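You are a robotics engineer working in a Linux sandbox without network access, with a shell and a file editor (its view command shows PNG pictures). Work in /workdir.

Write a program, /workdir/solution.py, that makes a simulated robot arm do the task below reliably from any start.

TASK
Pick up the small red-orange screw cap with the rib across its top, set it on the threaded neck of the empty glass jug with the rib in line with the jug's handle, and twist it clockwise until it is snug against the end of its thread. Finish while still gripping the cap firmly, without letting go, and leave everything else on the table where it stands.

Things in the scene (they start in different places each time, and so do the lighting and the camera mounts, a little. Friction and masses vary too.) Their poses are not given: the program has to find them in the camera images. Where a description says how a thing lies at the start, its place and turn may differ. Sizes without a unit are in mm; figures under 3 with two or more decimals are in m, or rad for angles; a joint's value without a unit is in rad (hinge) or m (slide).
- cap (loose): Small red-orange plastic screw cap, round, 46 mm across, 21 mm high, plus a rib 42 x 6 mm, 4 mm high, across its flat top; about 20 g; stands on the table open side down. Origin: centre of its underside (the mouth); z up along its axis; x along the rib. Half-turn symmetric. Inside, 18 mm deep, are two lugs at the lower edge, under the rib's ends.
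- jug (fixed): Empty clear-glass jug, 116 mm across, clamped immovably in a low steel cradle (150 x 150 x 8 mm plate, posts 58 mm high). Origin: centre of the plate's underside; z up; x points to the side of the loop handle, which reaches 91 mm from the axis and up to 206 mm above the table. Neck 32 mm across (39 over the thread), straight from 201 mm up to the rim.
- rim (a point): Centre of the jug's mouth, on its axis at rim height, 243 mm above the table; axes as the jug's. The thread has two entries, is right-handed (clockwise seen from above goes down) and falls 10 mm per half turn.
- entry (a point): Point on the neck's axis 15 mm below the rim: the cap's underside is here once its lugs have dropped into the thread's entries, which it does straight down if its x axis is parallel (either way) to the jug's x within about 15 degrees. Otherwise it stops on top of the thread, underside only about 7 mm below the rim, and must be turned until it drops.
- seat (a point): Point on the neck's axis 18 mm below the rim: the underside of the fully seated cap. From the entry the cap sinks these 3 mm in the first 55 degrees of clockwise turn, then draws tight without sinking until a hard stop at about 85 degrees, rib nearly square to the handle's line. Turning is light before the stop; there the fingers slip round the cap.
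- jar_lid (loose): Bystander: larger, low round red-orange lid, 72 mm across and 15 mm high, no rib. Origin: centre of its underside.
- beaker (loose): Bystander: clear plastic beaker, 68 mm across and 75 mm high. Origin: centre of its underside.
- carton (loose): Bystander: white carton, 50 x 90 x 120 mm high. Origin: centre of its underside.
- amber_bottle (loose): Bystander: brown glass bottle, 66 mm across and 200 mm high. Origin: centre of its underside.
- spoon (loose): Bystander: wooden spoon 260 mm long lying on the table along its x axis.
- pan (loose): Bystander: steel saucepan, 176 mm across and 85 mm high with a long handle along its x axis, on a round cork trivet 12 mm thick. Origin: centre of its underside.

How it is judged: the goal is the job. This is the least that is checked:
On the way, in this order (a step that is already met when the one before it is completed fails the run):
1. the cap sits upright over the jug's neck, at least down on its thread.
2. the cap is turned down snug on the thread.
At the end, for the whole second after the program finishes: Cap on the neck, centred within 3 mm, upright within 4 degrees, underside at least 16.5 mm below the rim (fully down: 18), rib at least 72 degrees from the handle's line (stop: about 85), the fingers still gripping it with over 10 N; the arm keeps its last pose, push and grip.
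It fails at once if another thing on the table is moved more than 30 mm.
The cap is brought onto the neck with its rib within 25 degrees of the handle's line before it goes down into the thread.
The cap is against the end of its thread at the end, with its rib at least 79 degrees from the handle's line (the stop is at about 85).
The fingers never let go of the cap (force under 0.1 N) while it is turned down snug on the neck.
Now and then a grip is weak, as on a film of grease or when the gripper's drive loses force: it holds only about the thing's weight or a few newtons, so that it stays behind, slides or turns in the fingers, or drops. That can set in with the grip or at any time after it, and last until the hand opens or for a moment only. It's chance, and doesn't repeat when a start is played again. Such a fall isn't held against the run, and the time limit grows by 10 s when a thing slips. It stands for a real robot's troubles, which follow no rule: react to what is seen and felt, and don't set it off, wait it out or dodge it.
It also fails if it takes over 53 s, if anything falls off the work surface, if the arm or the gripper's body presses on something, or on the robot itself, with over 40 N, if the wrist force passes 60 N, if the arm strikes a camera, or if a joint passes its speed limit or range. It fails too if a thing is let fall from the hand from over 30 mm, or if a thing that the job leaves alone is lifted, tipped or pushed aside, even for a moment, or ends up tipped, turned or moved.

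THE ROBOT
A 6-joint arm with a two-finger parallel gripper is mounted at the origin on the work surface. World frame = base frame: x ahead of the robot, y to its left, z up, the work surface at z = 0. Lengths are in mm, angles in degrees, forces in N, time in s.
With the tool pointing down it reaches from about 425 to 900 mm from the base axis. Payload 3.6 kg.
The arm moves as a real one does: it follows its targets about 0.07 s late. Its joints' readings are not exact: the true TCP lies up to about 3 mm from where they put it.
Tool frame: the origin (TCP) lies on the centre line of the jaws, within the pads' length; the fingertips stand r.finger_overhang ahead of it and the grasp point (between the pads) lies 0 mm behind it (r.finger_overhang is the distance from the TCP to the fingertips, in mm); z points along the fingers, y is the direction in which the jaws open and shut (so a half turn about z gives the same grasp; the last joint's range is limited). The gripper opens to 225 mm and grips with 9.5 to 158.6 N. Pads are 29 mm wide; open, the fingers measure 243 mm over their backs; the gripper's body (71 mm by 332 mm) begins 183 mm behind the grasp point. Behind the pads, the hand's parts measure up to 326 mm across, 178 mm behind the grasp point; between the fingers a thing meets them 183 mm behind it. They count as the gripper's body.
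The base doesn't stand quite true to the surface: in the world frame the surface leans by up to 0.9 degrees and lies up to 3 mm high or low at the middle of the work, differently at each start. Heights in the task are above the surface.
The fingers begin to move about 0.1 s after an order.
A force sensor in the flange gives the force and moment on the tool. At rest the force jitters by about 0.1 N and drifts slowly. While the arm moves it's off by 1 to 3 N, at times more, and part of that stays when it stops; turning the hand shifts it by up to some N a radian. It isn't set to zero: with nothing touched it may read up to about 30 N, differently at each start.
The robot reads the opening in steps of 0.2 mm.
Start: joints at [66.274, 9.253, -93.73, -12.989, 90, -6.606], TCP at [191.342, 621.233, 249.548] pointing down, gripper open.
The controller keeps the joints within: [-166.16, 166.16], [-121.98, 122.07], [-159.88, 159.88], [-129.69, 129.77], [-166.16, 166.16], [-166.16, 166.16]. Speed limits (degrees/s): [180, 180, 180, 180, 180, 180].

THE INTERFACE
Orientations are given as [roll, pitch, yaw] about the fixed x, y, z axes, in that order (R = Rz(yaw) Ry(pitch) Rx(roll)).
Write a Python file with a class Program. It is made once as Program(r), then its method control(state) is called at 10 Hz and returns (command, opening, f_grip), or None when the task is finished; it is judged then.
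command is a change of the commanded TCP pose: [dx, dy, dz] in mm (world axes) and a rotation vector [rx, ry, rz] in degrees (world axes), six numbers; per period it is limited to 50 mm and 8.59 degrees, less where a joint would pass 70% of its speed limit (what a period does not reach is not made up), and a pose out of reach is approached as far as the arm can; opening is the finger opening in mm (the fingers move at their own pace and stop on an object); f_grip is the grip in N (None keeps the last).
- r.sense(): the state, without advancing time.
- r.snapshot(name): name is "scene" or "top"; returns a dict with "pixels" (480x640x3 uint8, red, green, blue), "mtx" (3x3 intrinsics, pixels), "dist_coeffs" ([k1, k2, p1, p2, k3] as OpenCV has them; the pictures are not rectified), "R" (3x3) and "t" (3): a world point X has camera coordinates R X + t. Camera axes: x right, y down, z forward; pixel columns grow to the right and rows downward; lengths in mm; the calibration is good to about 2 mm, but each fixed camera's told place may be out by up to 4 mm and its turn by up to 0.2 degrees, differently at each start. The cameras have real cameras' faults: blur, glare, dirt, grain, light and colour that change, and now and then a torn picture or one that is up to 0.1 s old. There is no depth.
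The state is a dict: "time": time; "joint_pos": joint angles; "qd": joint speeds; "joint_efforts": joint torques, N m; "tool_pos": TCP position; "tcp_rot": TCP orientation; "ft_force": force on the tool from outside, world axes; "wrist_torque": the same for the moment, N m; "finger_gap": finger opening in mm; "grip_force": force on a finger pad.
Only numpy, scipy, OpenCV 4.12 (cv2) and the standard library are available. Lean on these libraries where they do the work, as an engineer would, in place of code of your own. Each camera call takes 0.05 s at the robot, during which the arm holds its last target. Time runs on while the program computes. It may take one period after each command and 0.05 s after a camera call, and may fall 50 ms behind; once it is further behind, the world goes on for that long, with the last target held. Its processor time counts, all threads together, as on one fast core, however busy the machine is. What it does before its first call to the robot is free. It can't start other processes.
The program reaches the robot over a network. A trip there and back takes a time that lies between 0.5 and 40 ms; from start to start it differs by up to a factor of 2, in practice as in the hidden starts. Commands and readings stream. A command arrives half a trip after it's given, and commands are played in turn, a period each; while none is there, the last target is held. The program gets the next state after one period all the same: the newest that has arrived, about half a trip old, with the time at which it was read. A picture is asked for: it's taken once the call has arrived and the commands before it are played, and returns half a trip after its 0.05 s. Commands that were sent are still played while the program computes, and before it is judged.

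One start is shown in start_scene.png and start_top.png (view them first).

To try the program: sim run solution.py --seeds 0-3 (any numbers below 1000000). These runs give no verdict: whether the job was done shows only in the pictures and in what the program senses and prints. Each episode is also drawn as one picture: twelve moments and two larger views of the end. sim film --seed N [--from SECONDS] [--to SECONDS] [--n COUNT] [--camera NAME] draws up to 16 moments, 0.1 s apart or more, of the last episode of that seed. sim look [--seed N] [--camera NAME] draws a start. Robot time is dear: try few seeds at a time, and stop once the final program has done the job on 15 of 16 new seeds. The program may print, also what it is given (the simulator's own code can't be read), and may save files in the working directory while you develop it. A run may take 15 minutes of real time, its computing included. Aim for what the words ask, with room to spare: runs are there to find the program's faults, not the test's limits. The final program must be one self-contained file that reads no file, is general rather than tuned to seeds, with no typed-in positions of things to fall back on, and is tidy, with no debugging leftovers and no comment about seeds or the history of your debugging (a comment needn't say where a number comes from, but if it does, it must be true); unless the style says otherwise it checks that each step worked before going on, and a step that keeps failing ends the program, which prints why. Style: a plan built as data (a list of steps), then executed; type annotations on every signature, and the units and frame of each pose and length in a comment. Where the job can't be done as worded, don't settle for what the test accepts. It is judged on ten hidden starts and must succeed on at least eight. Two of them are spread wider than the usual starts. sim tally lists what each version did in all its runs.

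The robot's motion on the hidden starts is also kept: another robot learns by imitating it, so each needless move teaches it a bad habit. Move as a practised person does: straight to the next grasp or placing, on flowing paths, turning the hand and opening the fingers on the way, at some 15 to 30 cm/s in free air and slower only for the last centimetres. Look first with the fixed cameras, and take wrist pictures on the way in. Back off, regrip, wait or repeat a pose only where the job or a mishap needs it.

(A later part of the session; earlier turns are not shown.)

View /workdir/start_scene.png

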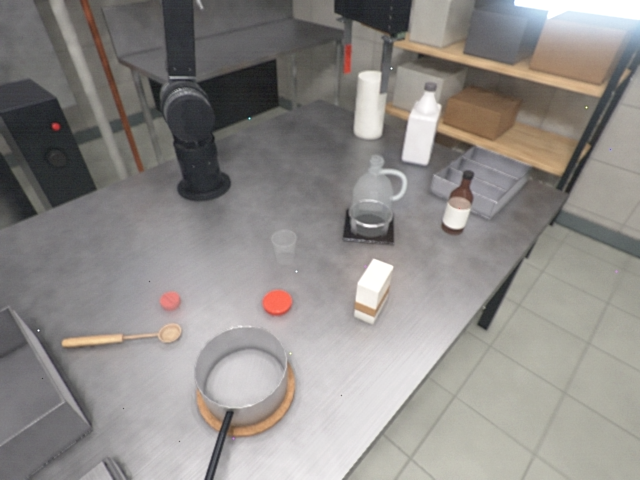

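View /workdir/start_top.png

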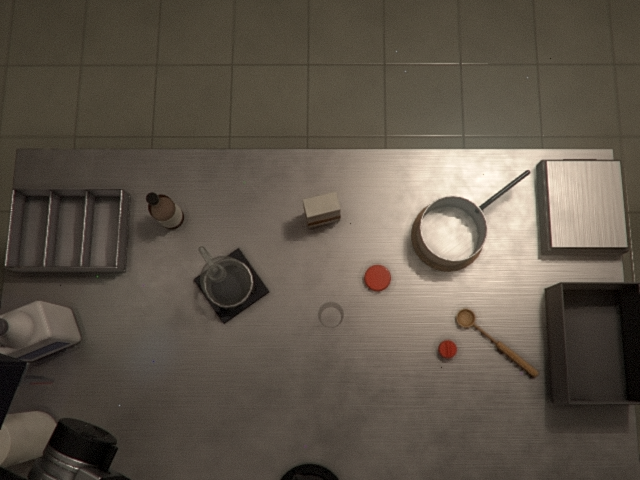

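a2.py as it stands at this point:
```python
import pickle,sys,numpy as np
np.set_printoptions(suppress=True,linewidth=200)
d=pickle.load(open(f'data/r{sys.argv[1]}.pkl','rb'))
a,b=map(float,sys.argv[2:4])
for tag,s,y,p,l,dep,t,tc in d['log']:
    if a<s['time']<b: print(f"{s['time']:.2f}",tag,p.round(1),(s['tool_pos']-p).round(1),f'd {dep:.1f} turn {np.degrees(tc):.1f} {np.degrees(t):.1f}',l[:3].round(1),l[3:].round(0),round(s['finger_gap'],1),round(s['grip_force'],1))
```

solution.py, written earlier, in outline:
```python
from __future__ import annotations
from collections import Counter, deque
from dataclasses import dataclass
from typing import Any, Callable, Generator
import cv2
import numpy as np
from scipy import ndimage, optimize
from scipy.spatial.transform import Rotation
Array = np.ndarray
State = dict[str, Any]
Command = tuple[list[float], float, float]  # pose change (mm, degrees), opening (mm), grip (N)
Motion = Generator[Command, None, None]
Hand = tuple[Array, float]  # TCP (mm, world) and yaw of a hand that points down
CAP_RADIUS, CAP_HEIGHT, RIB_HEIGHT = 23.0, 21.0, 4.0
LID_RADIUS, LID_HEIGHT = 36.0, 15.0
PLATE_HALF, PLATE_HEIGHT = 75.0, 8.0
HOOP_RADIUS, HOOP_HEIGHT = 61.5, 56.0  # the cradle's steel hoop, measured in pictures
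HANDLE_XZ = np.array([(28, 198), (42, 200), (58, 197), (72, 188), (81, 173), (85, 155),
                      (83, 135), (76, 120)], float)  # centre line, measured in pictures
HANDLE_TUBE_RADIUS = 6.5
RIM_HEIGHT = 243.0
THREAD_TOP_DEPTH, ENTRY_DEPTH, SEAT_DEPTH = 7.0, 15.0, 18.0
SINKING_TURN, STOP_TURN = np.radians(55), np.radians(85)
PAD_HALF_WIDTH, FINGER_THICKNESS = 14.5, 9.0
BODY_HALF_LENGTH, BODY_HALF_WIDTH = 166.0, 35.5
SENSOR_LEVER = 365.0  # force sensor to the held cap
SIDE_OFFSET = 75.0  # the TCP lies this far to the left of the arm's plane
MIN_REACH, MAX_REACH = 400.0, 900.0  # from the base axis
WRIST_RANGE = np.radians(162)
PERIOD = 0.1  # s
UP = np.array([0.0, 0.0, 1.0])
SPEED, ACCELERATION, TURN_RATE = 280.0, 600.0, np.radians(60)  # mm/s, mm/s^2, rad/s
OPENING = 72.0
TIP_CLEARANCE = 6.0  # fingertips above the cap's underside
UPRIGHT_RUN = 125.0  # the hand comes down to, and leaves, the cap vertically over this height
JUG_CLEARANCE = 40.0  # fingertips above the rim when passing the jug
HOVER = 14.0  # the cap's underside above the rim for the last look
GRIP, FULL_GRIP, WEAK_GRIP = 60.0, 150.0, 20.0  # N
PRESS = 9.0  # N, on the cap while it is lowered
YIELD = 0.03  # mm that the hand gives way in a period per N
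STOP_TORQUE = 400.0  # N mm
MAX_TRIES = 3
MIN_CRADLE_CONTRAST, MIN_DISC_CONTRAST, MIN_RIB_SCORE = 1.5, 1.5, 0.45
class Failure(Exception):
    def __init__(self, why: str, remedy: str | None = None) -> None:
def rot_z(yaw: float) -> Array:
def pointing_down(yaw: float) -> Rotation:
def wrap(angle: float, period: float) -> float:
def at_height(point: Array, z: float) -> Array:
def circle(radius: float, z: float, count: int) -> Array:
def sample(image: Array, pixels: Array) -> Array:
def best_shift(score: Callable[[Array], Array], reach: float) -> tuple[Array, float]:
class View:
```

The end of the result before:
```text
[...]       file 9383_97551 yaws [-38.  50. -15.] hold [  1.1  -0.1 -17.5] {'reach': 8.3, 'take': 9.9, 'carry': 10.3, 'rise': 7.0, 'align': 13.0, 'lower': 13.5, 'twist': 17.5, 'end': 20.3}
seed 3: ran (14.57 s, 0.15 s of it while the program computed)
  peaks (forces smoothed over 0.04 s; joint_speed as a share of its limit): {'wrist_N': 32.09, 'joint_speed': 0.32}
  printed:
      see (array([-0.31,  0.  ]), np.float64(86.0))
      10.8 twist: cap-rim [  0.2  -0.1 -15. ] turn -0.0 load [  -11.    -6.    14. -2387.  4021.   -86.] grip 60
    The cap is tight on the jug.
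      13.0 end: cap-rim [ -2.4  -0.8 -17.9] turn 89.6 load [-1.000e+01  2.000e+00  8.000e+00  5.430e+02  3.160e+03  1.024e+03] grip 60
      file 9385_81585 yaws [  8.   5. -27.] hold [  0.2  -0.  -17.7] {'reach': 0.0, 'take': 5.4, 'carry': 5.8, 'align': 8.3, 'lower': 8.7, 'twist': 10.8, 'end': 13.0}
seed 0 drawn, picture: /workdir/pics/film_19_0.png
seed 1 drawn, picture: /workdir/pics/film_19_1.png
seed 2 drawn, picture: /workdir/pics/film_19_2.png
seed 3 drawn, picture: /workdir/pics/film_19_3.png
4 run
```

```bash
cd /workdir; python3 a2.py 9379_83618 8 14; echo; python3 a2.py 9385_81585 8.5 14; echo;  python3 a2.py 9383_97551 5.5 7.6;  python3 a2.py 9383_97551 13 22
cat > a3.py <<'E'
import pickle,sys,numpy as np,cv2
from solution import *
rows=[]
for k in sys.argv[1:]:
    d=pickle.load(open(f'data/r{k}.pkl','rb')); L=[]
    ps=[p for p in d['pics'][6:] if p[0]=='scene']; last=-9
    for n,s,a in ps:
        if s['time']-last<.5: continue
        last=s['time']
        v=View([a]); c=v.project(s['tool_pos'] if s['tool_pos'][2]>200 else s['tool_pos']*[1,1,0])
        L.append(cv2.resize(cv2.getRectSubPix(a['pixels'][:,:,::-1].copy(),(50,50),tuple(c)),(300,300),interpolation=cv2.INTER_CUBIC))
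    rows+=L
while len(rows)%6: rows.append(rows[0]*0)
cv2.imwrite('pics/a.png',np.vstack([np.hstack(rows[i:i+6]) for i in range(0,len(rows),6)]))
E
python3 a3.py 9380_81595 9379_83618 9385_81585 9383_97551
```

View /workdir/pics/a.png

View /workdir/pics/film_19_2.png

```text
8.08 carry [630.3 266.  274. ] [-1.  -0.7 -0.5] d -13.5 turn -0.0 -0.1 [-4.6  2.6  1.9] [370. -56.   3.] 45.2 60.0
8.18 align [630.9 265.1 272.1] [-1.2  1.1  1.9] d -15.4 turn -0.0 -0.0 [0. 0. 0.] [0. 0. 0.] 45.2 60.0
8.38 align [632.  263.8 269. ] [-1.7  2.8  5.5] d -15.5 turn -0.0 -0.0 [-0.2 -0.4 -0. ] [-43.  58.  11.] 45.2 60.0
8.48 align [633.  262.4 265.8] [-1.1  4.7  8.9] d -15.8 turn 0.0 -0.0 [ 0.2 -0.1 -0.2] [-3. 62.  5.] 45.2 60.0
8.58 align [633.7 261.6 263.9] [ 0.5  6.1 10.4] d -15.4 turn 0.0 -0.0 [0.3 0.7 1.3] [109.  -7.   9.] 45.2 60.0
8.68 lower [633.7 261.6 262.7] [0.6 4.5 7.1] d -10.9 turn 0.0 0.1 [ 0.5 -0.  -0.9] [-2.  6. 14.] 45.2 60.0
8.78 lower [633.7 261.6 261.5] [0.5 2.6 4.7] d -7.3 turn 0.0 0.1 [ 0.7  0.4 -0.7] [-29. -10.  24.] 45.2 60.0
8.88 lower [633.7 261.6 260.3] [0.4 1.6 3.9] d -5.3 turn 0.0 0.1 [ 0.1 -0.1  0.2] [-4.  3. 17.] 45.2 60.0
8.98 lower [633.7 261.6 259.1] [0.3 1.  3.6] d -3.8 turn 0.0 0.0 [ 0.2  0.4 -0.3] [13.  6. 23.] 45.2 60.0
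9.08 lower [633.7 261.6 257.9] [0.3 0.7 3.3] d -2.3 turn 0.0 0.0 [ 0.9 -0.4 -0. ] [12.  0. 20.] 45.2 60.0
9.18 lower [633.7 261.6 256.7] [0.2 0.5 3.2] d -1.0 turn 0.0 0.0 [ 0.8 -0.1  0.3] [ 6.  8. 18.] 45.2 60.0
9.28 lower [633.7 261.6 255.5] [0.2 0.3 3.1] d 0.3 turn 0.0 0.0 [ 0.3  0.7 -0.1] [18.  6. 22.] 45.2 60.0
9.38 lower [633.7 261.6 254.3] [0.2 0.3 3. ] d 1.6 turn 0.0 0.0 [-0.1  0.  -0. ] [27. 11. 14.] 45.2 60.0
9.48 lower [633.7 261.6 253.1] [0.1 0.3 3. ] d 2.8 turn 0.0 0.0 [ 0.6 -0.1  0.1] [ 6.  6. 11.] 45.2 60.0
9.58 lower [633.7 261.6 251.9] [0.1 0.3 3. ] d 4.0 turn 0.0 0.0 [0.2 0.5 0.4] [12. -1. 17.] 45.2 60.0
9.68 lower [633.7 261.6 250.7] [0.1 0.3 3. ] d 5.2 turn 0.0 0.0 [0.7 0.1 0.3] [13. -8. 24.] 45.2 60.0
9.78 lower [633.7 261.6 249.5] [0.1 0.3 3. ] d 6.4 turn 0.0 0.0 [-0.  -0.2  0.4] [11.  3. -1.] 45.2 60.0
9.88 lower [633.7 261.6 248.3] [0.1 0.3 3. ] d 7.6 turn 0.0 0.0 [-0.  -0.  -0.1] [21. 17. -0.] 45.2 60.0
9.98 lower [633.7 261.6 247.1] [0.1 0.3 3. ] d 8.8 turn 0.0 0.0 [ 0.2  0.  -0.4] [12. 13. 10.] 45.2 60.0
10.08 lower [633.7 261.6 246.4] [0.1 0.3 2.5] d 10.0 turn 0.0 0.0 [ 1.  -0.2  0.4] [ 4. -0. 16.] 45.2 60.0
10.18 lower [633.7 261.6 245.7] [0.1 0.3 2. ] d 11.2 turn 0.0 0.0 [1.  0.2 0.3] [ 7.  3. 24.] 45.2 60.0
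10.28 lower [633.7 261.6 245. ] [0.1 0.2 1.9] d 12.0 turn 0.0 0.0 [ 0.6 -0.4  0.1] [ 55. 131.  10.] 45.2 60.0
10.38 lower [633.7 261.6 244.3] [0.1 0.1 1.9] d 12.7 turn 0.0 0.0 [0.2 0.2 0.3] [122. 159.  13.] 45.2 60.0
10.48 lower [633.7 261.6 243.6] [0.1 0.1 1.9] d 13.4 turn 0.0 0.0 [0.3 0.6 0.8] [140. 194.  26.] 45.2 60.0
10.58 lower [633.7 261.6 242.9] [0.1 0.1 1.9] d 14.1 turn 0.0 0.0 [0.1 0.7 0.1] [152. 233.  12.] 45.2 60.0
10.68 lower [633.7 261.6 242.2] [0.2 0.1 1.9] d 14.8 turn 0.0 0.0 [-0.3  0.2  0.2] [166. 255.   6.] 45.2 60.0
10.78 lower [633.7 261.6 241.5] [0.1 0.1 1.9] d 15.5 turn 0.0 0.0 [-0.2  0.6  1.6] [119. 323.  14.] 45.2 60.0
10.88 lower [633.6 261.6 241.5] [0.5 0.2 1.8] d 15.6 turn 0.0 0.0 [-3.1  0.2  7.6] [  84. 1665.   14.] 45.2 60.0
10.98 twist [633.3 261.5 241.5] [0.9 0.4 1.6] d 15.8 turn 2.0 -0.0 [-6.9  0.  12.5] [-134. 2923.   10.] 45.2 60.0
11.08 twist [633.  261.3 241.4] [1.3 0.5 1.6] d 15.9 turn 6.0 0.0 [-7.5 -0.1 14.8] [-329. 3129.   31.] 45.2 60.0
11.18 twist [632.7 261.1 241.4] [1.6 0.7 1.5] d 16.0 turn 11.5 1.5 [-7.9 -0.3 16.9] [-363. 3201.   75.] 45.2 60.0
11.28 twist [632.3 260.9 241.3] [1.9 0.9 1.2] d 16.3 turn 17.0 5.3 [-7.8 -1.3 18.5] [-598. 3257.   63.] 45.2 60.0
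11.38 twist [631.9 260.7 241.5] [2.1 1.  0.8] d 16.7 turn 22.5 10.5 [-8.7 -2.9 22.6] [-1599.  3601.    87.] 45.2 60.0
11.48 twist [631.4 260.4 241.6] [2.4 1.  0.2] d 17.1 turn 28.0 16.0 [-9.7 -3.3 24.8] [-1690.  3935.    59.] 45.2 60.0
11.58 twist [630.9 260.2 241.9] [ 2.7  1.  -0.4] d 17.5 turn 33.5 21.5 [-10.6  -3.3  27.7] [-1930.  4267.   107.] 45.2 60.0
11.68 twist [630.2 259.9 242.3] [ 3.   1.1 -1.2] d 17.9 turn 39.0 27.0 [-14.8  -4.   32. ] [-1852.  5611.    63.] 45.2 60.0
11.78 twist [629.8 259.8 242.5] [ 3.1  1.  -1.6] d 18.1 turn 44.5 32.5 [-8.2 -0.7 25. ] [-791. 3429.   87.] 45.2 60.0
11.88 twist [629.5 259.7 242.4] [ 3.   0.8 -1.7] d 18.2 turn 50.0 38.0 [-2.4  2.6 18.7] [-106. 1198.  146.] 45.2 60.0
11.98 twist [629.3 259.7 242.3] [ 2.7  0.7 -1.9] d 18.4 turn 55.5 43.5 [-0.8  2.6 15.4] [332. 642. 148.] 45.2 60.0
12.08 twist [629.  259.7 242.5] [ 2.6  0.6 -2.2] d 18.7 turn 61.0 49.0 [ 0.6  4.1 14.1] [470. 144. 164.] 45.2 60.0
12.18 twist [628.8 259.7 242.7] [ 2.6  0.5 -2.6] d 18.8 turn 66.5 54.5 [-0.4  3.5 15. ] [134. 345. 212.] 45.2 60.0
12.28 twist [628.5 259.8 242.9] [ 2.6  0.4 -2.8] d 18.9 turn 72.0 60.0 [-4.8  5.7 15.1] [ 744. 1962.  280.] 45.2 60.0
12.38 twist [628.1 259.9 243. ] [ 2.8  0.2 -2.9] d 18.8 turn 77.5 65.5 [-6.4  7.4 13.6] [1345. 2798.  311.] 45.2 60.0
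12.48 twist [627.7 260.1 243.1] [ 2.9  0.  -3. ] d 18.8 turn 80.0 71.0 [-8.2  9.4 13.2] [1847. 3176.  342.] 45.2 60.0
12.58 twist [627.4 260.3 243.2] [ 2.8 -0.1 -3.1] d 18.8 turn 82.5 76.3 [-6.6 10.6 11.3] [2024. 2959.  338.] 45.2 60.0
12.68 twist [627.2 260.5 243.2] [ 2.9 -0.3 -3.1] d 18.8 turn 85.0 79.3 [-4.6 10.6  9.9] [2311. 2211.  380.] 45.2 60.0
12.78 twist [627.2 260.5 243.2] [ 2.7 -0.3 -3.1] d 18.8 turn 85.0 81.8 [-3.1 11.3  8. ] [2555. 1637.  402.] 45.2 60.0
12.88 twist [627.2 260.5 243.2] [ 2.6 -0.2 -3.1] d 18.8 turn 85.0 84.1 [-1.9 11.5  8.1] [2607. 1617.  415.] 45.2 60.0
12.98 end [627.2 260.5 243.2] [ 2.5 -0.3 -3.1] d 18.8 turn 85.0 84.5 [-2.3 11.1  8.3] [2507. 1816.  439.] 45.2 60.0

8.57 align [557.2 214.6 265.9] [ 0.  -0.3  7.9] d -12.9 turn 0.0 -0.0 [0.7 0.4 0.3] [11. 10.  7.] 44.9 60.0
8.68 lower [557.2 214.6 264.7] [0.  0.2 6.6] d -10.4 turn 0.0 -0.0 [-0.3  0.6  0.3] [20. 25. -0.] 44.9 60.0
8.78 lower [557.2 214.6 263.5] [0.  0.5 6. ] d -8.6 turn 0.0 -0.0 [-0.4  1.  -0. ] [26. 36. -9.] 44.9 60.0
8.88 lower [557.2 214.6 262.3] [0.2 0.6 5.9] d -7.3 turn 0.0 -0.0 [-0.4  0.2  0.9] [14. 26. -7.] 44.9 60.0
8.97 lower [557.2 214.6 261.1] [0.1 0.6 4.9] d -5.1 turn 0.0 -0.0 [0.7 0.4 0.6] [6. 8. 7.] 44.9 60.0
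9.07 lower [557.2 214.6 259.9] [0.  0.6 4.1] d -3.1 turn 0.0 -0.0 [-0.1  1.   0.3] [27. 18. -6.] 44.9 60.0
9.18 lower [557.2 214.6 258.7] [0.1 0.3 3.6] d -1.4 turn 0.0 -0.0 [-0.2  0.3  0.6] [-3.  6. -1.] 44.9 60.0
9.28 lower [557.2 214.6 257.5] [0.1 0.3 3.2] d 0.2 turn 0.0 -0.0 [-0.6  0.   0.4] [  6.  12. -15.] 44.9 60.0
9.38 lower [557.2 214.6 256.3] [0.1 0.3 3.1] d 1.5 turn 0.0 -0.0 [-0.6  0.5  0.1] [18. 14. -1.] 44.9 60.0
9.47 lower [557.2 214.6 255.1] [0.1 0.3 3. ] d 2.8 turn 0.0 -0.0 [-0.3  0.2  0.6] [ 19.  -2. -12.] 44.9 60.0
9.57 lower [557.2 214.6 253.9] [0.1 0.3 3. ] d 4.0 turn 0.0 -0.0 [0.  0.3 0.7] [6. 3. 1.] 44.9 60.0
9.68 lower [557.2 214.6 252.7] [0.1 0.3 3. ] d 5.2 turn 0.0 -0.0 [-0.1  0.3  0.5] [18. -1.  0.] 44.9 60.0
9.78 lower [557.2 214.6 251.5] [0.1 0.3 3. ] d 6.4 turn 0.0 -0.0 [-0.2  0.5  0.8] [  9.  -4. -15.] 44.9 60.0
9.88 lower [557.2 214.6 250.3] [0.1 0.3 3. ] d 7.6 turn 0.0 -0.0 [-0.3  0.3  0.6] [13. 10.  0.] 44.9 60.0
9.97 lower [557.2 214.6 249.1] [0.1 0.3 3. ] d 8.8 turn 0.0 -0.0 [-0.4  0.5  0.7] [17. 16. -1.] 44.9 60.0
10.07 lower [557.2 214.6 248.4] [0.1 0.3 2.5] d 10.0 turn 0.0 -0.0 [-0.1  0.9  0.7] [-46.  34.  -4.] 44.9 60.0
10.18 lower [557.2 214.6 247.7] [0.1 0.1 2. ] d 11.2 turn 0.0 0.0 [-0.3 -0.9  0.8] [-422.   68.  -13.] 44.9 60.0
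10.28 lower [557.2 214.6 247. ] [0.1 0.  1.9] d 12.0 turn 0.0 -0.0 [-0.5 -1.9  1.2] [-635.  190.   -9.] 44.9 60.0
10.38 lower [557.2 214.5 246.3] [0.1 0.1 1.9] d 12.7 turn 0.0 -0.0 [-1.7 -1.7  0.5] [-703.  491.    3.] 44.9 60.0
10.47 lower [557.2 214.5 245.6] [0.  0.1 1.8] d 13.5 turn 0.0 -0.0 [-2.9 -1.8  0.7] [-706.  747.  -12.] 44.9 60.0
10.57 lower [557.1 214.5 244.9] [0.  0.1 1.7] d 14.3 turn 0.0 0.0 [-2.9 -1.5  0.9] [-852.  880.  -20.] 44.9 60.0
10.68 lower [557.  214.4 244.8] [0.2 0.2 1.3] d 14.8 turn 0.0 0.0 [-5.6 -3.6  5.4] [-1445.  1900.   -24.] 44.9 60.0
10.78 twist [556.7 214.2 244.8] [0.7 0.3 1.1] d 15.0 turn 2.0 -0.0 [-11.4  -6.3  14.4] [-2387.  4021.   -86.] 44.9 60.0
10.88 twist [556.4 214.  244.8] [1.1 0.4 1. ] d 15.0 turn 6.0 0.2 [-10.3  -7.   16.2] [-2540.  3773.   -14.] 44.9 60.0
10.97 twist [556.2 213.8 244.7] [1.4 0.5 1. ] d 15.1 turn 11.5 2.0 [-8.9 -6.5 16.1] [-2570.  3265.    18.] 44.9 60.0
11.07 twist [556.  213.7 244.6] [1.4 0.6 0.9] d 15.3 turn 17.0 5.8 [-8.2 -5.6 15.8] [-2371.  2951.    -2.] 44.9 60.0
11.18 twist [555.8 213.5 244.6] [1.5 0.7 0.7] d 15.6 turn 22.5 11.0 [-7.5 -5.5 16.2] [-2286.  2712.    13.] 44.9 60.0
11.28 twist [555.6 213.4 244.4] [1.5 0.8 0.5] d 15.9 turn 28.0 16.5 [-6.6 -4.5 14.9] [-1787.  2279.    11.] 44.9 60.0
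11.38 twist [555.5 213.3 244.3] [1.4 0.8 0.4] d 16.2 turn 33.5 22.0 [-5.7 -4.4 15. ] [-1826.  2042.    14.] 44.9 60.0
11.47 twist [555.4 213.2 244.1] [1.3 0.9 0.3] d 16.5 turn 39.0 27.5 [-5.8 -4.2 13. ] [-1578.  1669.     7.] 44.9 60.0
11.57 twist [555.4 213.1 243.9] [1.2 1.  0.2] d 16.7 turn 44.5 33.0 [-3.5 -2.2 11.3] [-998.  883.   12.] 44.9 60.0
11.68 twist [555.3 213.1 243.6] [1.1 1.  0.2] d 17.0 turn 50.0 38.4 [-3.4 -3.  10.3] [-953.  882.   24.] 44.9 60.0
11.78 twist [555.3 213.  243.3] [1.  1.  0.2] d 17.3 turn 55.5 43.9 [-3.2 -3.3  9.5] [-1138.   807.    14.] 44.9 60.0
11.88 twist [555.3 212.9 243.3] [ 0.8  1.  -0.1] d 17.6 turn 61.0 49.4 [-1.9 -2.1  7.8] [-770.  499.   27.] 44.9 60.0
11.97 twist [555.3 212.9 243.3] [ 0.8  1.  -0.3] d 17.8 turn 66.5 54.9 [-3.3 -2.2  7.8] [-753.  739.   42.] 44.9 60.0
12.07 twist [555.1 212.7 243.4] [ 0.9  1.1 -0.4] d 17.9 turn 72.0 60.4 [-7.2 -6.6 11.6] [-2148.  2301.    74.] 44.9 60.0
12.18 twist [554.9 212.5 243.6] [ 1.1  1.3 -0.6] d 17.9 turn 77.5 65.9 [-9.9 -7.2 15.3] [-2542.  3268.    72.] 44.9 60.0
12.28 twist [554.6 212.3 243.9] [ 1.5  1.5 -0.9] d 17.9 turn 80.0 71.4 [-14.9  -7.6  17.8] [-2823.  4846.    86.] 44.9 60.0
12.38 twist [554.1 212.2 244.3] [ 1.8  1.8 -1.3] d 17.9 turn 82.5 76.6 [-20.   -7.3  21.7] [-2748.  6587.    35.] 44.9 60.0
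12.47 twist [553.7 212.  244.6] [ 2.3  1.9 -1.6] d 17.9 turn 85.0 79.6 [-22.2  -8.   21.8] [-2813.  7286.    68.] 44.9 60.0
12.57 twist [553.3 211.8 245. ] [ 2.6  2.1 -2. ] d 17.9 turn 87.5 82.1 [-16.4  -5.6  20.7] [-2226.  5576.    59.] 44.9 60.0
12.68 twist [553.  211.7 245.1] [ 2.6  2.2 -2.1] d 17.9 turn 90.0 84.6 [-12.6  -2.8  14. ] [-1059.  4053.   159.] 44.9 60.0
12.78 twist [553.  211.7 245.1] [ 2.2  2.2 -2.2] d 17.9 turn 90.0 87.1 [-17.6   1.7  13.5] [ 454. 5766.  451.] 44.9 60.0
12.88 twist [553.  211.7 245.1] [ 2.1  2.2 -2.1] d 17.8 turn 90.0 89.2 [-11.6   2.4   8.8] [ 695. 3591. 1207.] 44.9 60.0
12.97 end [553.  211.7 245.1] [ 2.1  2.2 -2.1] d 17.9 turn 90.0 89.6 [-9.8  1.9  7.9] [ 543. 3160. 1024.] 44.9 60.0

5.54 reach [ 474.6 -334.6   55.7] [ 4.4 -0.4 55.7] d 132.1 turn 115.5 115.6 [0. 0. 0.] [0. 0. 0.] 71.9 0.0
5.64 reach [ 474.6 -334.7   41.2] [ 2.7 -2.4 44.2] d 158.0 turn 115.5 115.6 [0. 0. 0.] [0. 0. 0.] 71.9 0.0
5.74 reach [ 474.6 -334.7   32.4] [ 2.2 -2.7 31.7] d 179.3 turn 115.5 115.6 [0. 0. 0.] [0. 0. 0.] 71.9 0.0
5.84 reach [ 474.6 -334.7   25.5] [ 2.2 -2.7 23.5] d 194.5 turn 115.5 115.6 [-0.5  0.3  0.1] [-6.  5. -3.] 71.9 0.0
5.94 reach [ 474.6 -334.7   18.8] [ 2.4 -2.9 20.6] d 204.1 turn 115.5 115.6 [-0.1  0.3  2. ] [ -6. -28.   2.] 71.9 0.0
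6.04 reach [ 474.6 -334.7   15.7] [ 2.1 -2.6 15.4] d 212.3 turn 115.5 115.6 [-0.5  0.8  2.3] [ -1. -27.  -2.] 71.9 0.0
6.14 reach [ 474.6 -334.7   15.7] [ 1.1 -1.7  7.1] d 220.5 turn 115.5 115.6 [-0.2  0.3  0.5] [18. -7. 14.] 71.9 0.0
6.24 take [ 474.6 -334.7   15.7] [ 0.3 -0.9  2.3] d 225.4 turn 115.5 115.5 [0.  0.  0.5] [21.  6.  0.] 71.9 0.0
6.34 take [ 474.6 -334.7   15.7] [ 0.  -0.7  1.2] d 226.4 turn 115.5 115.5 [ 0.2 -0.3  1.8] [  5. -27.   3.] 71.9 0.0
6.44 take [ 474.6 -334.7   15.7] [-0.  -0.7  1.1] d 226.6 turn 115.5 115.5 [ 0.2 -0.3  1.8] [-47. -62. -10.] 68.4 0.0
6.54 take [ 474.6 -334.7   15.7] [-0.2 -0.5  0.9] d 226.8 turn 115.5 115.5 [ 0.1 -0.4  1.6] [-37. -60. -18.] 56.4 0.0
6.64 carry [ 474.6 -334.7   18.7] [-0.1 -0.2 -2.3] d 244.7 turn 115.5 115.5 [-0.9  0.4  2.9] [18. 72. -7.] 44.5 60.6
6.74 carry [ 474.6 -334.7   27.4] [ -0.   -0.2 -11. ] d 244.7 turn 115.5 115.5 [-0.7  0.1  2.9] [-43.  31. -22.] 44.5 60.0
6.84 carry [ 474.6 -334.7   41.9] [ -0.8   0.5 -25.3] d 244.5 turn 115.5 115.5 [ 1.3 -0.7  1. ] [-117. -162.   -5.] 44.7 18.6
6.94 carry [ 474.6 -334.6   62.3] [ -4.1   3.4 -40.7] d 239.5 turn 115.5 115.5 [-0.9  1.5 -1.6] [92. 77. -3.] 45.9 1.0
7.04 rise [ 474.7 -334.5   72.7] [ -3.9   3.1 -36.9] d 225.3 turn 115.5 115.5 [-0.2  1.  -0.6] [-29. -31.  -6.] 32.5 0.0
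7.14 rise [ 474.7 -334.5   73.1] [ -3.3   2.5 -18.3] d 206.4 turn 115.5 115.5 [1.  0.7 5.8] [-25.  -9.   8.] 7.2 0.0
7.24 rise [ 474.7 -334.5   75.9] [-2.6  2.  -9. ] d 194.3 turn 115.5 115.5 [-0.7  0.3  6.1] [28. 41. -1.] 6.7 0.0
7.34 rise [ 474.7 -334.5   84. ] [ -2.4   1.7 -14.2] d 191.3 turn 115.5 115.5 [-1.2  0.9  1. ] [22. 16.  1.] 18.6 0.0
7.44 rise [ 474.7 -334.5   97.7] [ -2.1   1.5 -24.2] d 187.7 turn 115.5 115.5 [-0.6  0.2  0. ] [25. 13.  9.] 32.0 0.0
7.54 rise [ 474.7 -334.5  115.4] [ -1.5   0.9 -33.2] d 178.9 turn 115.5 115.5 [-0.7  0.3  0.1] [20. 17. -3.] 45.6 0.0
13.18 align [446.9  39.3 270.4] [-0.1  0.1  5. ] d -14.7 turn 7.5 15.0 [-0.3 -0.   0.8] [  3. -34. -11.] 44.5 60.0
13.28 align [447.1  39.7 267.9] [-0.2 -0.2  6.1] d -13.2 turn 2.0 13.2 [-0.1  1.   0.8] [-14.   3. -46.] 44.5 60.0
13.38 align [447.2  40.  265.8] [-0.2 -0.1  6.2] d -11.2 turn -0.0 8.3 [-0.6 -0.4  0.1] [ 15.  56. -25.] 44.5 60.0
13.48 lower [447.2  40.  264.6] [-0.   0.2  5.5] d -9.3 turn -0.0 3.2 [-0.3  0.4  0.7] [-0. 90. 25.] 44.5 60.0
13.58 lower [447.2  40.  263.4] [0.1 0.5 5. ] d -7.6 turn -0.0 0.8 [-0.1 -0.1 -0.1] [ 27. 104.   1.] 44.5 60.0
13.68 lower [447.2  40.  262.2] [0.2 0.6 5.1] d -6.5 turn -0.0 0.3 [0.5 0.6 0.5] [ 15. 113. -18.] 44.5 60.0
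13.78 lower [447.2  40.  261. ] [0.3 0.6 5.2] d -5.4 turn -0.0 0.2 [0.3 0.2 0.6] [  1. 144. -14.] 44.5 60.0
13.88 lower [447.2  40.  259.8] [0.2 0.6 4.5] d -3.5 turn -0.0 0.1 [0.  0.5 0.6] [  3. 107. -12.] 44.5 60.0
13.98 lower [447.2  40.  258.6] [0.2 0.6 3.8] d -1.6 turn -0.0 0.1 [-0.   0.7  0.1] [ 11.  99. -34.] 44.5 60.0
14.08 lower [447.2  40.  257.4] [0.2 0.6 3.4] d -0.0 turn -0.0 0.0 [0.1 0.9 0.5] [ 90.  76. -32.] 44.5 60.0
14.18 lower [447.2  40.  256.2] [0.1 0.3 3.2] d 1.4 turn -0.0 0.0 [0.5 0.2 0.7] [ 10.  91. -22.] 44.5 60.0
14.28 lower [447.2  40.  255. ] [0.1 0.3 3.1] d 2.7 turn -0.0 0.0 [-0.2  0.4  0.3] [ 20.  81. -24.] 44.5 60.0
14.38 lower [447.2  40.  253.8] [0.1 0.3 3. ] d 4.0 turn -0.0 0.0 [-0.1  0.4  0.9] [  2.  92. -30.] 44.5 60.0
14.48 lower [447.2  40.  253.7] [0.6 0.2 2.4] d 4.6 turn -0.0 0.0 [-1.3  0.4  8.4] [-75. 484. -44.] 44.5 60.0
14.58 lower [447.2  40.  253.9] [1.3 0.1 2. ] d 4.9 turn -0.0 0.0 [-2.4  1.3 12.9] [-95. 839. -65.] 44.5 60.0
14.68 lower [447.1  40.  254. ] [1.5 0.1 1.9] d 4.9 turn -0.0 0.0 [-1.5  0.9 12.1] [-149.  627.  -68.] 44.5 60.0
14.78 lower [446.9  40.  254.1] [1.7 0.1 1.8] d 4.9 turn -0.0 0.0 [-1.4  0.9 12. ] [-144.  583.  -40.] 44.5 60.0
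14.88 lower [446.6  39.8 254.1] [2.  0.3 1.7] d 4.9 turn -0.0 0.0 [-1.5  1.  12. ] [-152.  580.  -41.] 44.5 60.0
14.98 lower [446.2  39.5 254.2] [2.4 0.6 1.6] d 4.9 turn -0.0 0.0 [-1.5  0.9 12.3] [-144.  574.  -52.] 44.5 60.0
15.08 lower [445.9  39.  254.3] [2.7 1.  1.5] d 4.9 turn -0.0 0.0 [-1.6  1.  12.1] [-147.  579.  -40.] 44.5 60.0
15.18 lower [445.6  38.4 254.4] [3.  1.6 1.4] d 4.9 turn -0.0 -0.1 [-2.   1.  12.4] [-141.  719.  -54.] 44.5 60.0
15.28 lower [445.6  37.7 254.5] [3.  2.4 1.3] d 4.9 turn -0.0 -0.1 [-2.3  1.  12.5] [-132.  783.  -60.] 44.5 60.0
15.38 lower [445.6  37.  254.6] [3.  3.  1.2] d 4.9 turn -0.0 -0.2 [-2.2  1.2 12.5] [-134.  884.  -73.] 44.5 60.0
15.48 lower [445.8  36.4 254.8] [2.8 3.6 1.1] d 4.9 turn -0.0 -0.3 [-0.8  1.5 13.1] [ 54. 325. -30.] 44.5 60.0
15.58 lower [446.2  36.  254.8] [2.5 3.6 1. ] d 4.9 turn -0.0 -0.3 [-0.3  2.5 11. ] [310.  73. -21.] 44.5 60.0
15.68 lower [446.4  35.7 254.8] [2.3 3.3 1. ] d 4.9 turn 0.3 -0.3 [-0.   1.3  8.1] [147. 115. -30.] 44.5 60.0
15.78 lower [446.4  35.7 254.6] [2.3 2.7 1.2] d 5.0 turn 0.3 -0.3 [-1.1  0.8  2.8] [-77. 403. -47.] 44.5 60.0
15.88 lower [446.4  35.7 254.5] [2.1 1.9 1. ] d 5.3 turn 0.3 -0.2 [-2.   1.8  3.9] [233. 805. -46.] 44.5 60.0
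15.98 lower [446.4  35.7 253.3] [1.2 1.3 1.3] d 6.2 turn 0.3 -0.1 [-0.1  0.5  0.7] [  6. 113. -32.] 44.5 60.0
16.08 lower [446.4  35.7 252.1] [0.6 0.7 1.9] d 6.8 turn 0.3 -0.0 [-0.2  0.5  1.6] [  5.  56. -30.] 44.5 60.0
16.18 lower [446.4  35.7 250.9] [-0.5  0.4  1.6] d 8.3 turn 0.3 0.0 [0.4 0.4 0.8] [ 8. 70. -7.] 44.5 60.0
16.28 lower [446.5  35.9 250.2] [-1.6  0.4  0.8] d 9.8 turn 0.3 0.1 [5.4 6.5 1.9] [ 2393. -1767.   -11.] 44.5 60.0
16.38 lower [446.6  36.  249.5] [-1.5  0.2  0.8] d 10.5 turn 0.3 0.1 [5.5 5.1 1.7] [ 1796. -2049.   -24.] 44.5 60.0
16.48 lower [446.8  36.1 248.8] [-1.5  0.1  1. ] d 11.0 turn 0.3 0.1 [5.7 4.4 1.8] [ 1522. -1954.   -17.] 44.5 60.0
16.58 lower [446.9  36.2 248.6] [-1.5 -0.   0.8] d 11.4 turn 0.3 0.1 [4.8 4.5 3.1] [ 1423. -1671.   -22.] 44.5 60.0
16.68 lower [447.   36.3 248.4] [-1.3 -0.2  0.7] d 11.6 turn 0.3 0.1 [3.4 4.  4.5] [ 1396. -1205.   -20.] 44.5 60.0
16.78 lower [447.   36.4 248.3] [-1.2 -0.2  0.8] d 11.7 turn 0.3 0.2 [2.4 3.2 4.7] [1284. -865.  -27.] 44.5 60.0
16.88 lower [447.   36.5 248.2] [-1.  -0.3  0.8] d 11.8 turn 0.3 0.3 [0.4 2.  4.3] [ 805. -150.  -30.] 44.5 60.0
16.98 lower [447.   36.5 248. ] [-0.8 -0.4  0.9] d 11.8 turn 0.3 0.3 [-0.5  0.9  3.4] [331. 252. -37.] 44.5 60.0
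17.08 lower [447.   36.5 247.8] [-0.5 -0.4  1.1] d 11.8 turn 0.3 0.3 [-0.6  1.   3.2] [236. 243. -36.] 44.5 60.0
17.18 lower [447.   36.5 247.1] [-0.3 -0.4  1.9] d 11.8 turn 0.3 0.3 [-1.   0.6  2.7] [211. 237. -38.] 44.5 60.0
17.28 lower [447.   36.5 247. ] [-0.1 -0.5  2. ] d 11.8 turn 0.3 0.4 [-1.   0.8  3.5] [298. 364. -35.] 44.5 60.0
17.38 lower [446.9  36.5 246.9] [ 0.3 -0.5  1.9] d 12.0 turn 0.3 0.4 [-3.1  2.   7.5] [ 600. 1075.  -42.] 44.5 60.0
17.48 twist [446.9  36.6 246.8] [ 0.5 -0.6  1.9] d 12.0 turn 2.3 0.4 [-4.1  2.3  9.1] [ 713. 1525.  -51.] 44.5 60.0
17.58 twist [446.8  36.7 246.6] [ 0.6 -0.7  2.1] d 12.0 turn 6.3 0.5 [-3.9  1.4 10.1] [ 574. 1525.   11.] 44.5 60.0
17.68 twist [446.7  36.8 246.4] [ 0.7 -0.8  2.3] d 12.1 turn 11.8 2.4 [-4.3  1.9 10.3] [ 576. 1541.   15.] 44.5 60.0
17.78 twist [446.6  37.  246.1] [ 0.6 -1.   2.3] d 12.4 turn 17.3 6.2 [-5.6  2.1 10.8] [ 606. 1650.    3.] 44.5 60.0
17.88 twist [446.6  37.1 245.8] [ 0.6 -1.1  2.3] d 12.6 turn 22.8 11.5 [-3.7  1.8  9.5] [ 477. 1247.   -7.] 44.5 60.0
17.98 twist [446.6  37.2 245.5] [ 0.5 -1.2  2.3] d 12.9 turn 28.3 17.0 [-3.3  1.2  8.9] [ 41. 941.   5.] 44.5 60.0
18.08 twist [446.6  37.3 245.2] [ 0.5 -1.3  2.3] d 13.2 turn 33.8 22.5 [-3.6  1.1  8.8] [  85. 1053.    6.] 44.5 60.0
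18.18 twist [446.6  37.4 244.9] [ 0.4 -1.4  2.3] d 13.5 turn 39.3 28.0 [-2.9  0.6  7.5] [  6. 843.  15.] 44.5 60.0
18.28 twist [446.7  37.4 244.6] [ 0.3 -1.4  2.3] d 13.8 turn 44.8 33.5 [-2.2  1.2  5.8] [ 85. 490.  38.] 44.5 60.0
18.38 twist [446.6  37.5 244.4] [ 0.3 -1.4  2.2] d 14.2 turn 50.3 39.0 [-6.6 -1.1 11.5] [-586. 2202.   48.] 44.5 60.0
18.48 twist [446.5  37.4 244.2] [ 0.4 -1.3  2.1] d 14.5 turn 55.8 44.5 [-8.6 -2.3 11.9] [-1398.  2755.    44.] 44.5 60.0
18.58 twist [446.4  37.4 244.2] [ 0.4 -1.3  1.7] d 14.8 turn 61.3 50.0 [-8.  -1.6 10.5] [-1238.  2205.    60.] 44.5 60.0
18.68 twist [446.4  37.3 244.3] [ 0.3 -1.2  1.4] d 15.1 turn 66.8 55.5 [-6.4 -2.   9.5] [-1237.  1957.    63.] 44.5 60.0
18.78 twist [446.4  37.3 244.3] [ 0.1 -1.1  1.2] d 15.3 turn 72.3 61.0 [-4.1 -0.5  5.3] [-962. 1091.   68.] 44.5 60.0
18.88 twist [446.5  37.3 244.3] [-0.1 -1.1  1.1] d 15.4 turn 77.8 66.5 [-2.9  0.2  1. ] [-631.  373.   64.] 44.5 60.0
18.98 twist [446.5  37.3 244.3] [-0.2 -1.1  1. ] d 15.5 turn 80.3 72.0 [-4.3  1.1  0.4] [-576.  791.   83.] 44.5 60.0
19.08 twist [446.4  37.2 244.3] [-0.1 -1.1  0.9] d 15.6 turn 82.8 77.2 [-7.9 -1.8  5.4] [-1436.  2154.    63.] 44.5 60.0
19.18 twist [446.3  37.1 244.3] [ 0.  -1.   0.8] d 15.7 turn 85.3 80.2 [-7.9 -1.5  7.5] [-1407.  2247.    94.] 44.5 60.0
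19.28 twist [446.2  37.  244.3] [ 0.2 -0.9  0.8] d 15.7 turn 87.8 82.7 [-8.1 -1.6  8.6] [-1431.  2334.    92.] 44.5 60.0
19.38 twist [446.   36.9 244.3] [ 0.3 -0.8  0.8] d 15.7 turn 90.3 85.2 [-8.2 -1.9  8.4] [-1515.  2533.   110.] 44.5 60.0
19.48 twist [445.8  36.8 244.3] [ 0.5 -0.7  0.8] d 15.7 turn 92.8 87.7 [-10.9  -1.7   9.5] [-1616.  3265.   119.] 44.5 60.0
19.58 twist [445.6  36.6 244.3] [ 0.7 -0.6  0.7] d 15.7 turn 95.3 90.2 [-13.5  -1.4  10.7] [-1434.  4009.   136.] 44.5 60.0
19.68 twist [445.3  36.5 244.4] [ 1.  -0.5  0.6] d 15.7 turn 97.8 92.7 [-15.4  -1.8  11.4] [-1448.  4956.   134.] 44.5 60.0
19.78 twist [444.9  36.4 244.5] [ 1.4 -0.4  0.5] d 15.7 turn 100.3 95.2 [-17.2  -1.   12.8] [-1332.  5623.   109.] 44.5 60.0
19.88 twist [444.5  36.3 244.9] [ 1.8 -0.3  0.1] d 15.8 turn 102.8 97.6 [-21.4   0.   22.2] [-1089.  7074.   125.] 43.7 150.0
19.98 twist [444.1  36.3 245.3] [ 2.2 -0.2 -0.3] d 15.8 turn 105.3 100.1 [-23.1   0.7  23.6] [-642. 7724.  141.] 43.7 150.0
20.08 twist [444.1  36.3 245.3] [ 2.1 -0.1 -0.4] d 15.8 turn 105.3 102.6 [-31.1   6.8  27.5] [ 1555. 10558.   546.] 43.7 150.0
20.18 twist [444.1  36.3 245.3] [ 2.1 -0.1 -0.4] d 15.8 turn 105.3 104.7 [-25.6   8.1  31.7] [1778. 8602. 1241.] 43.7 150.0
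20.28 end [444.1  36.3 245.3] [ 2.1 -0.1 -0.4] d 15.8 turn 105.3 105.1 [-24.4   7.1  30.4] [1188. 8479.  997.] 43.7 150.0
```

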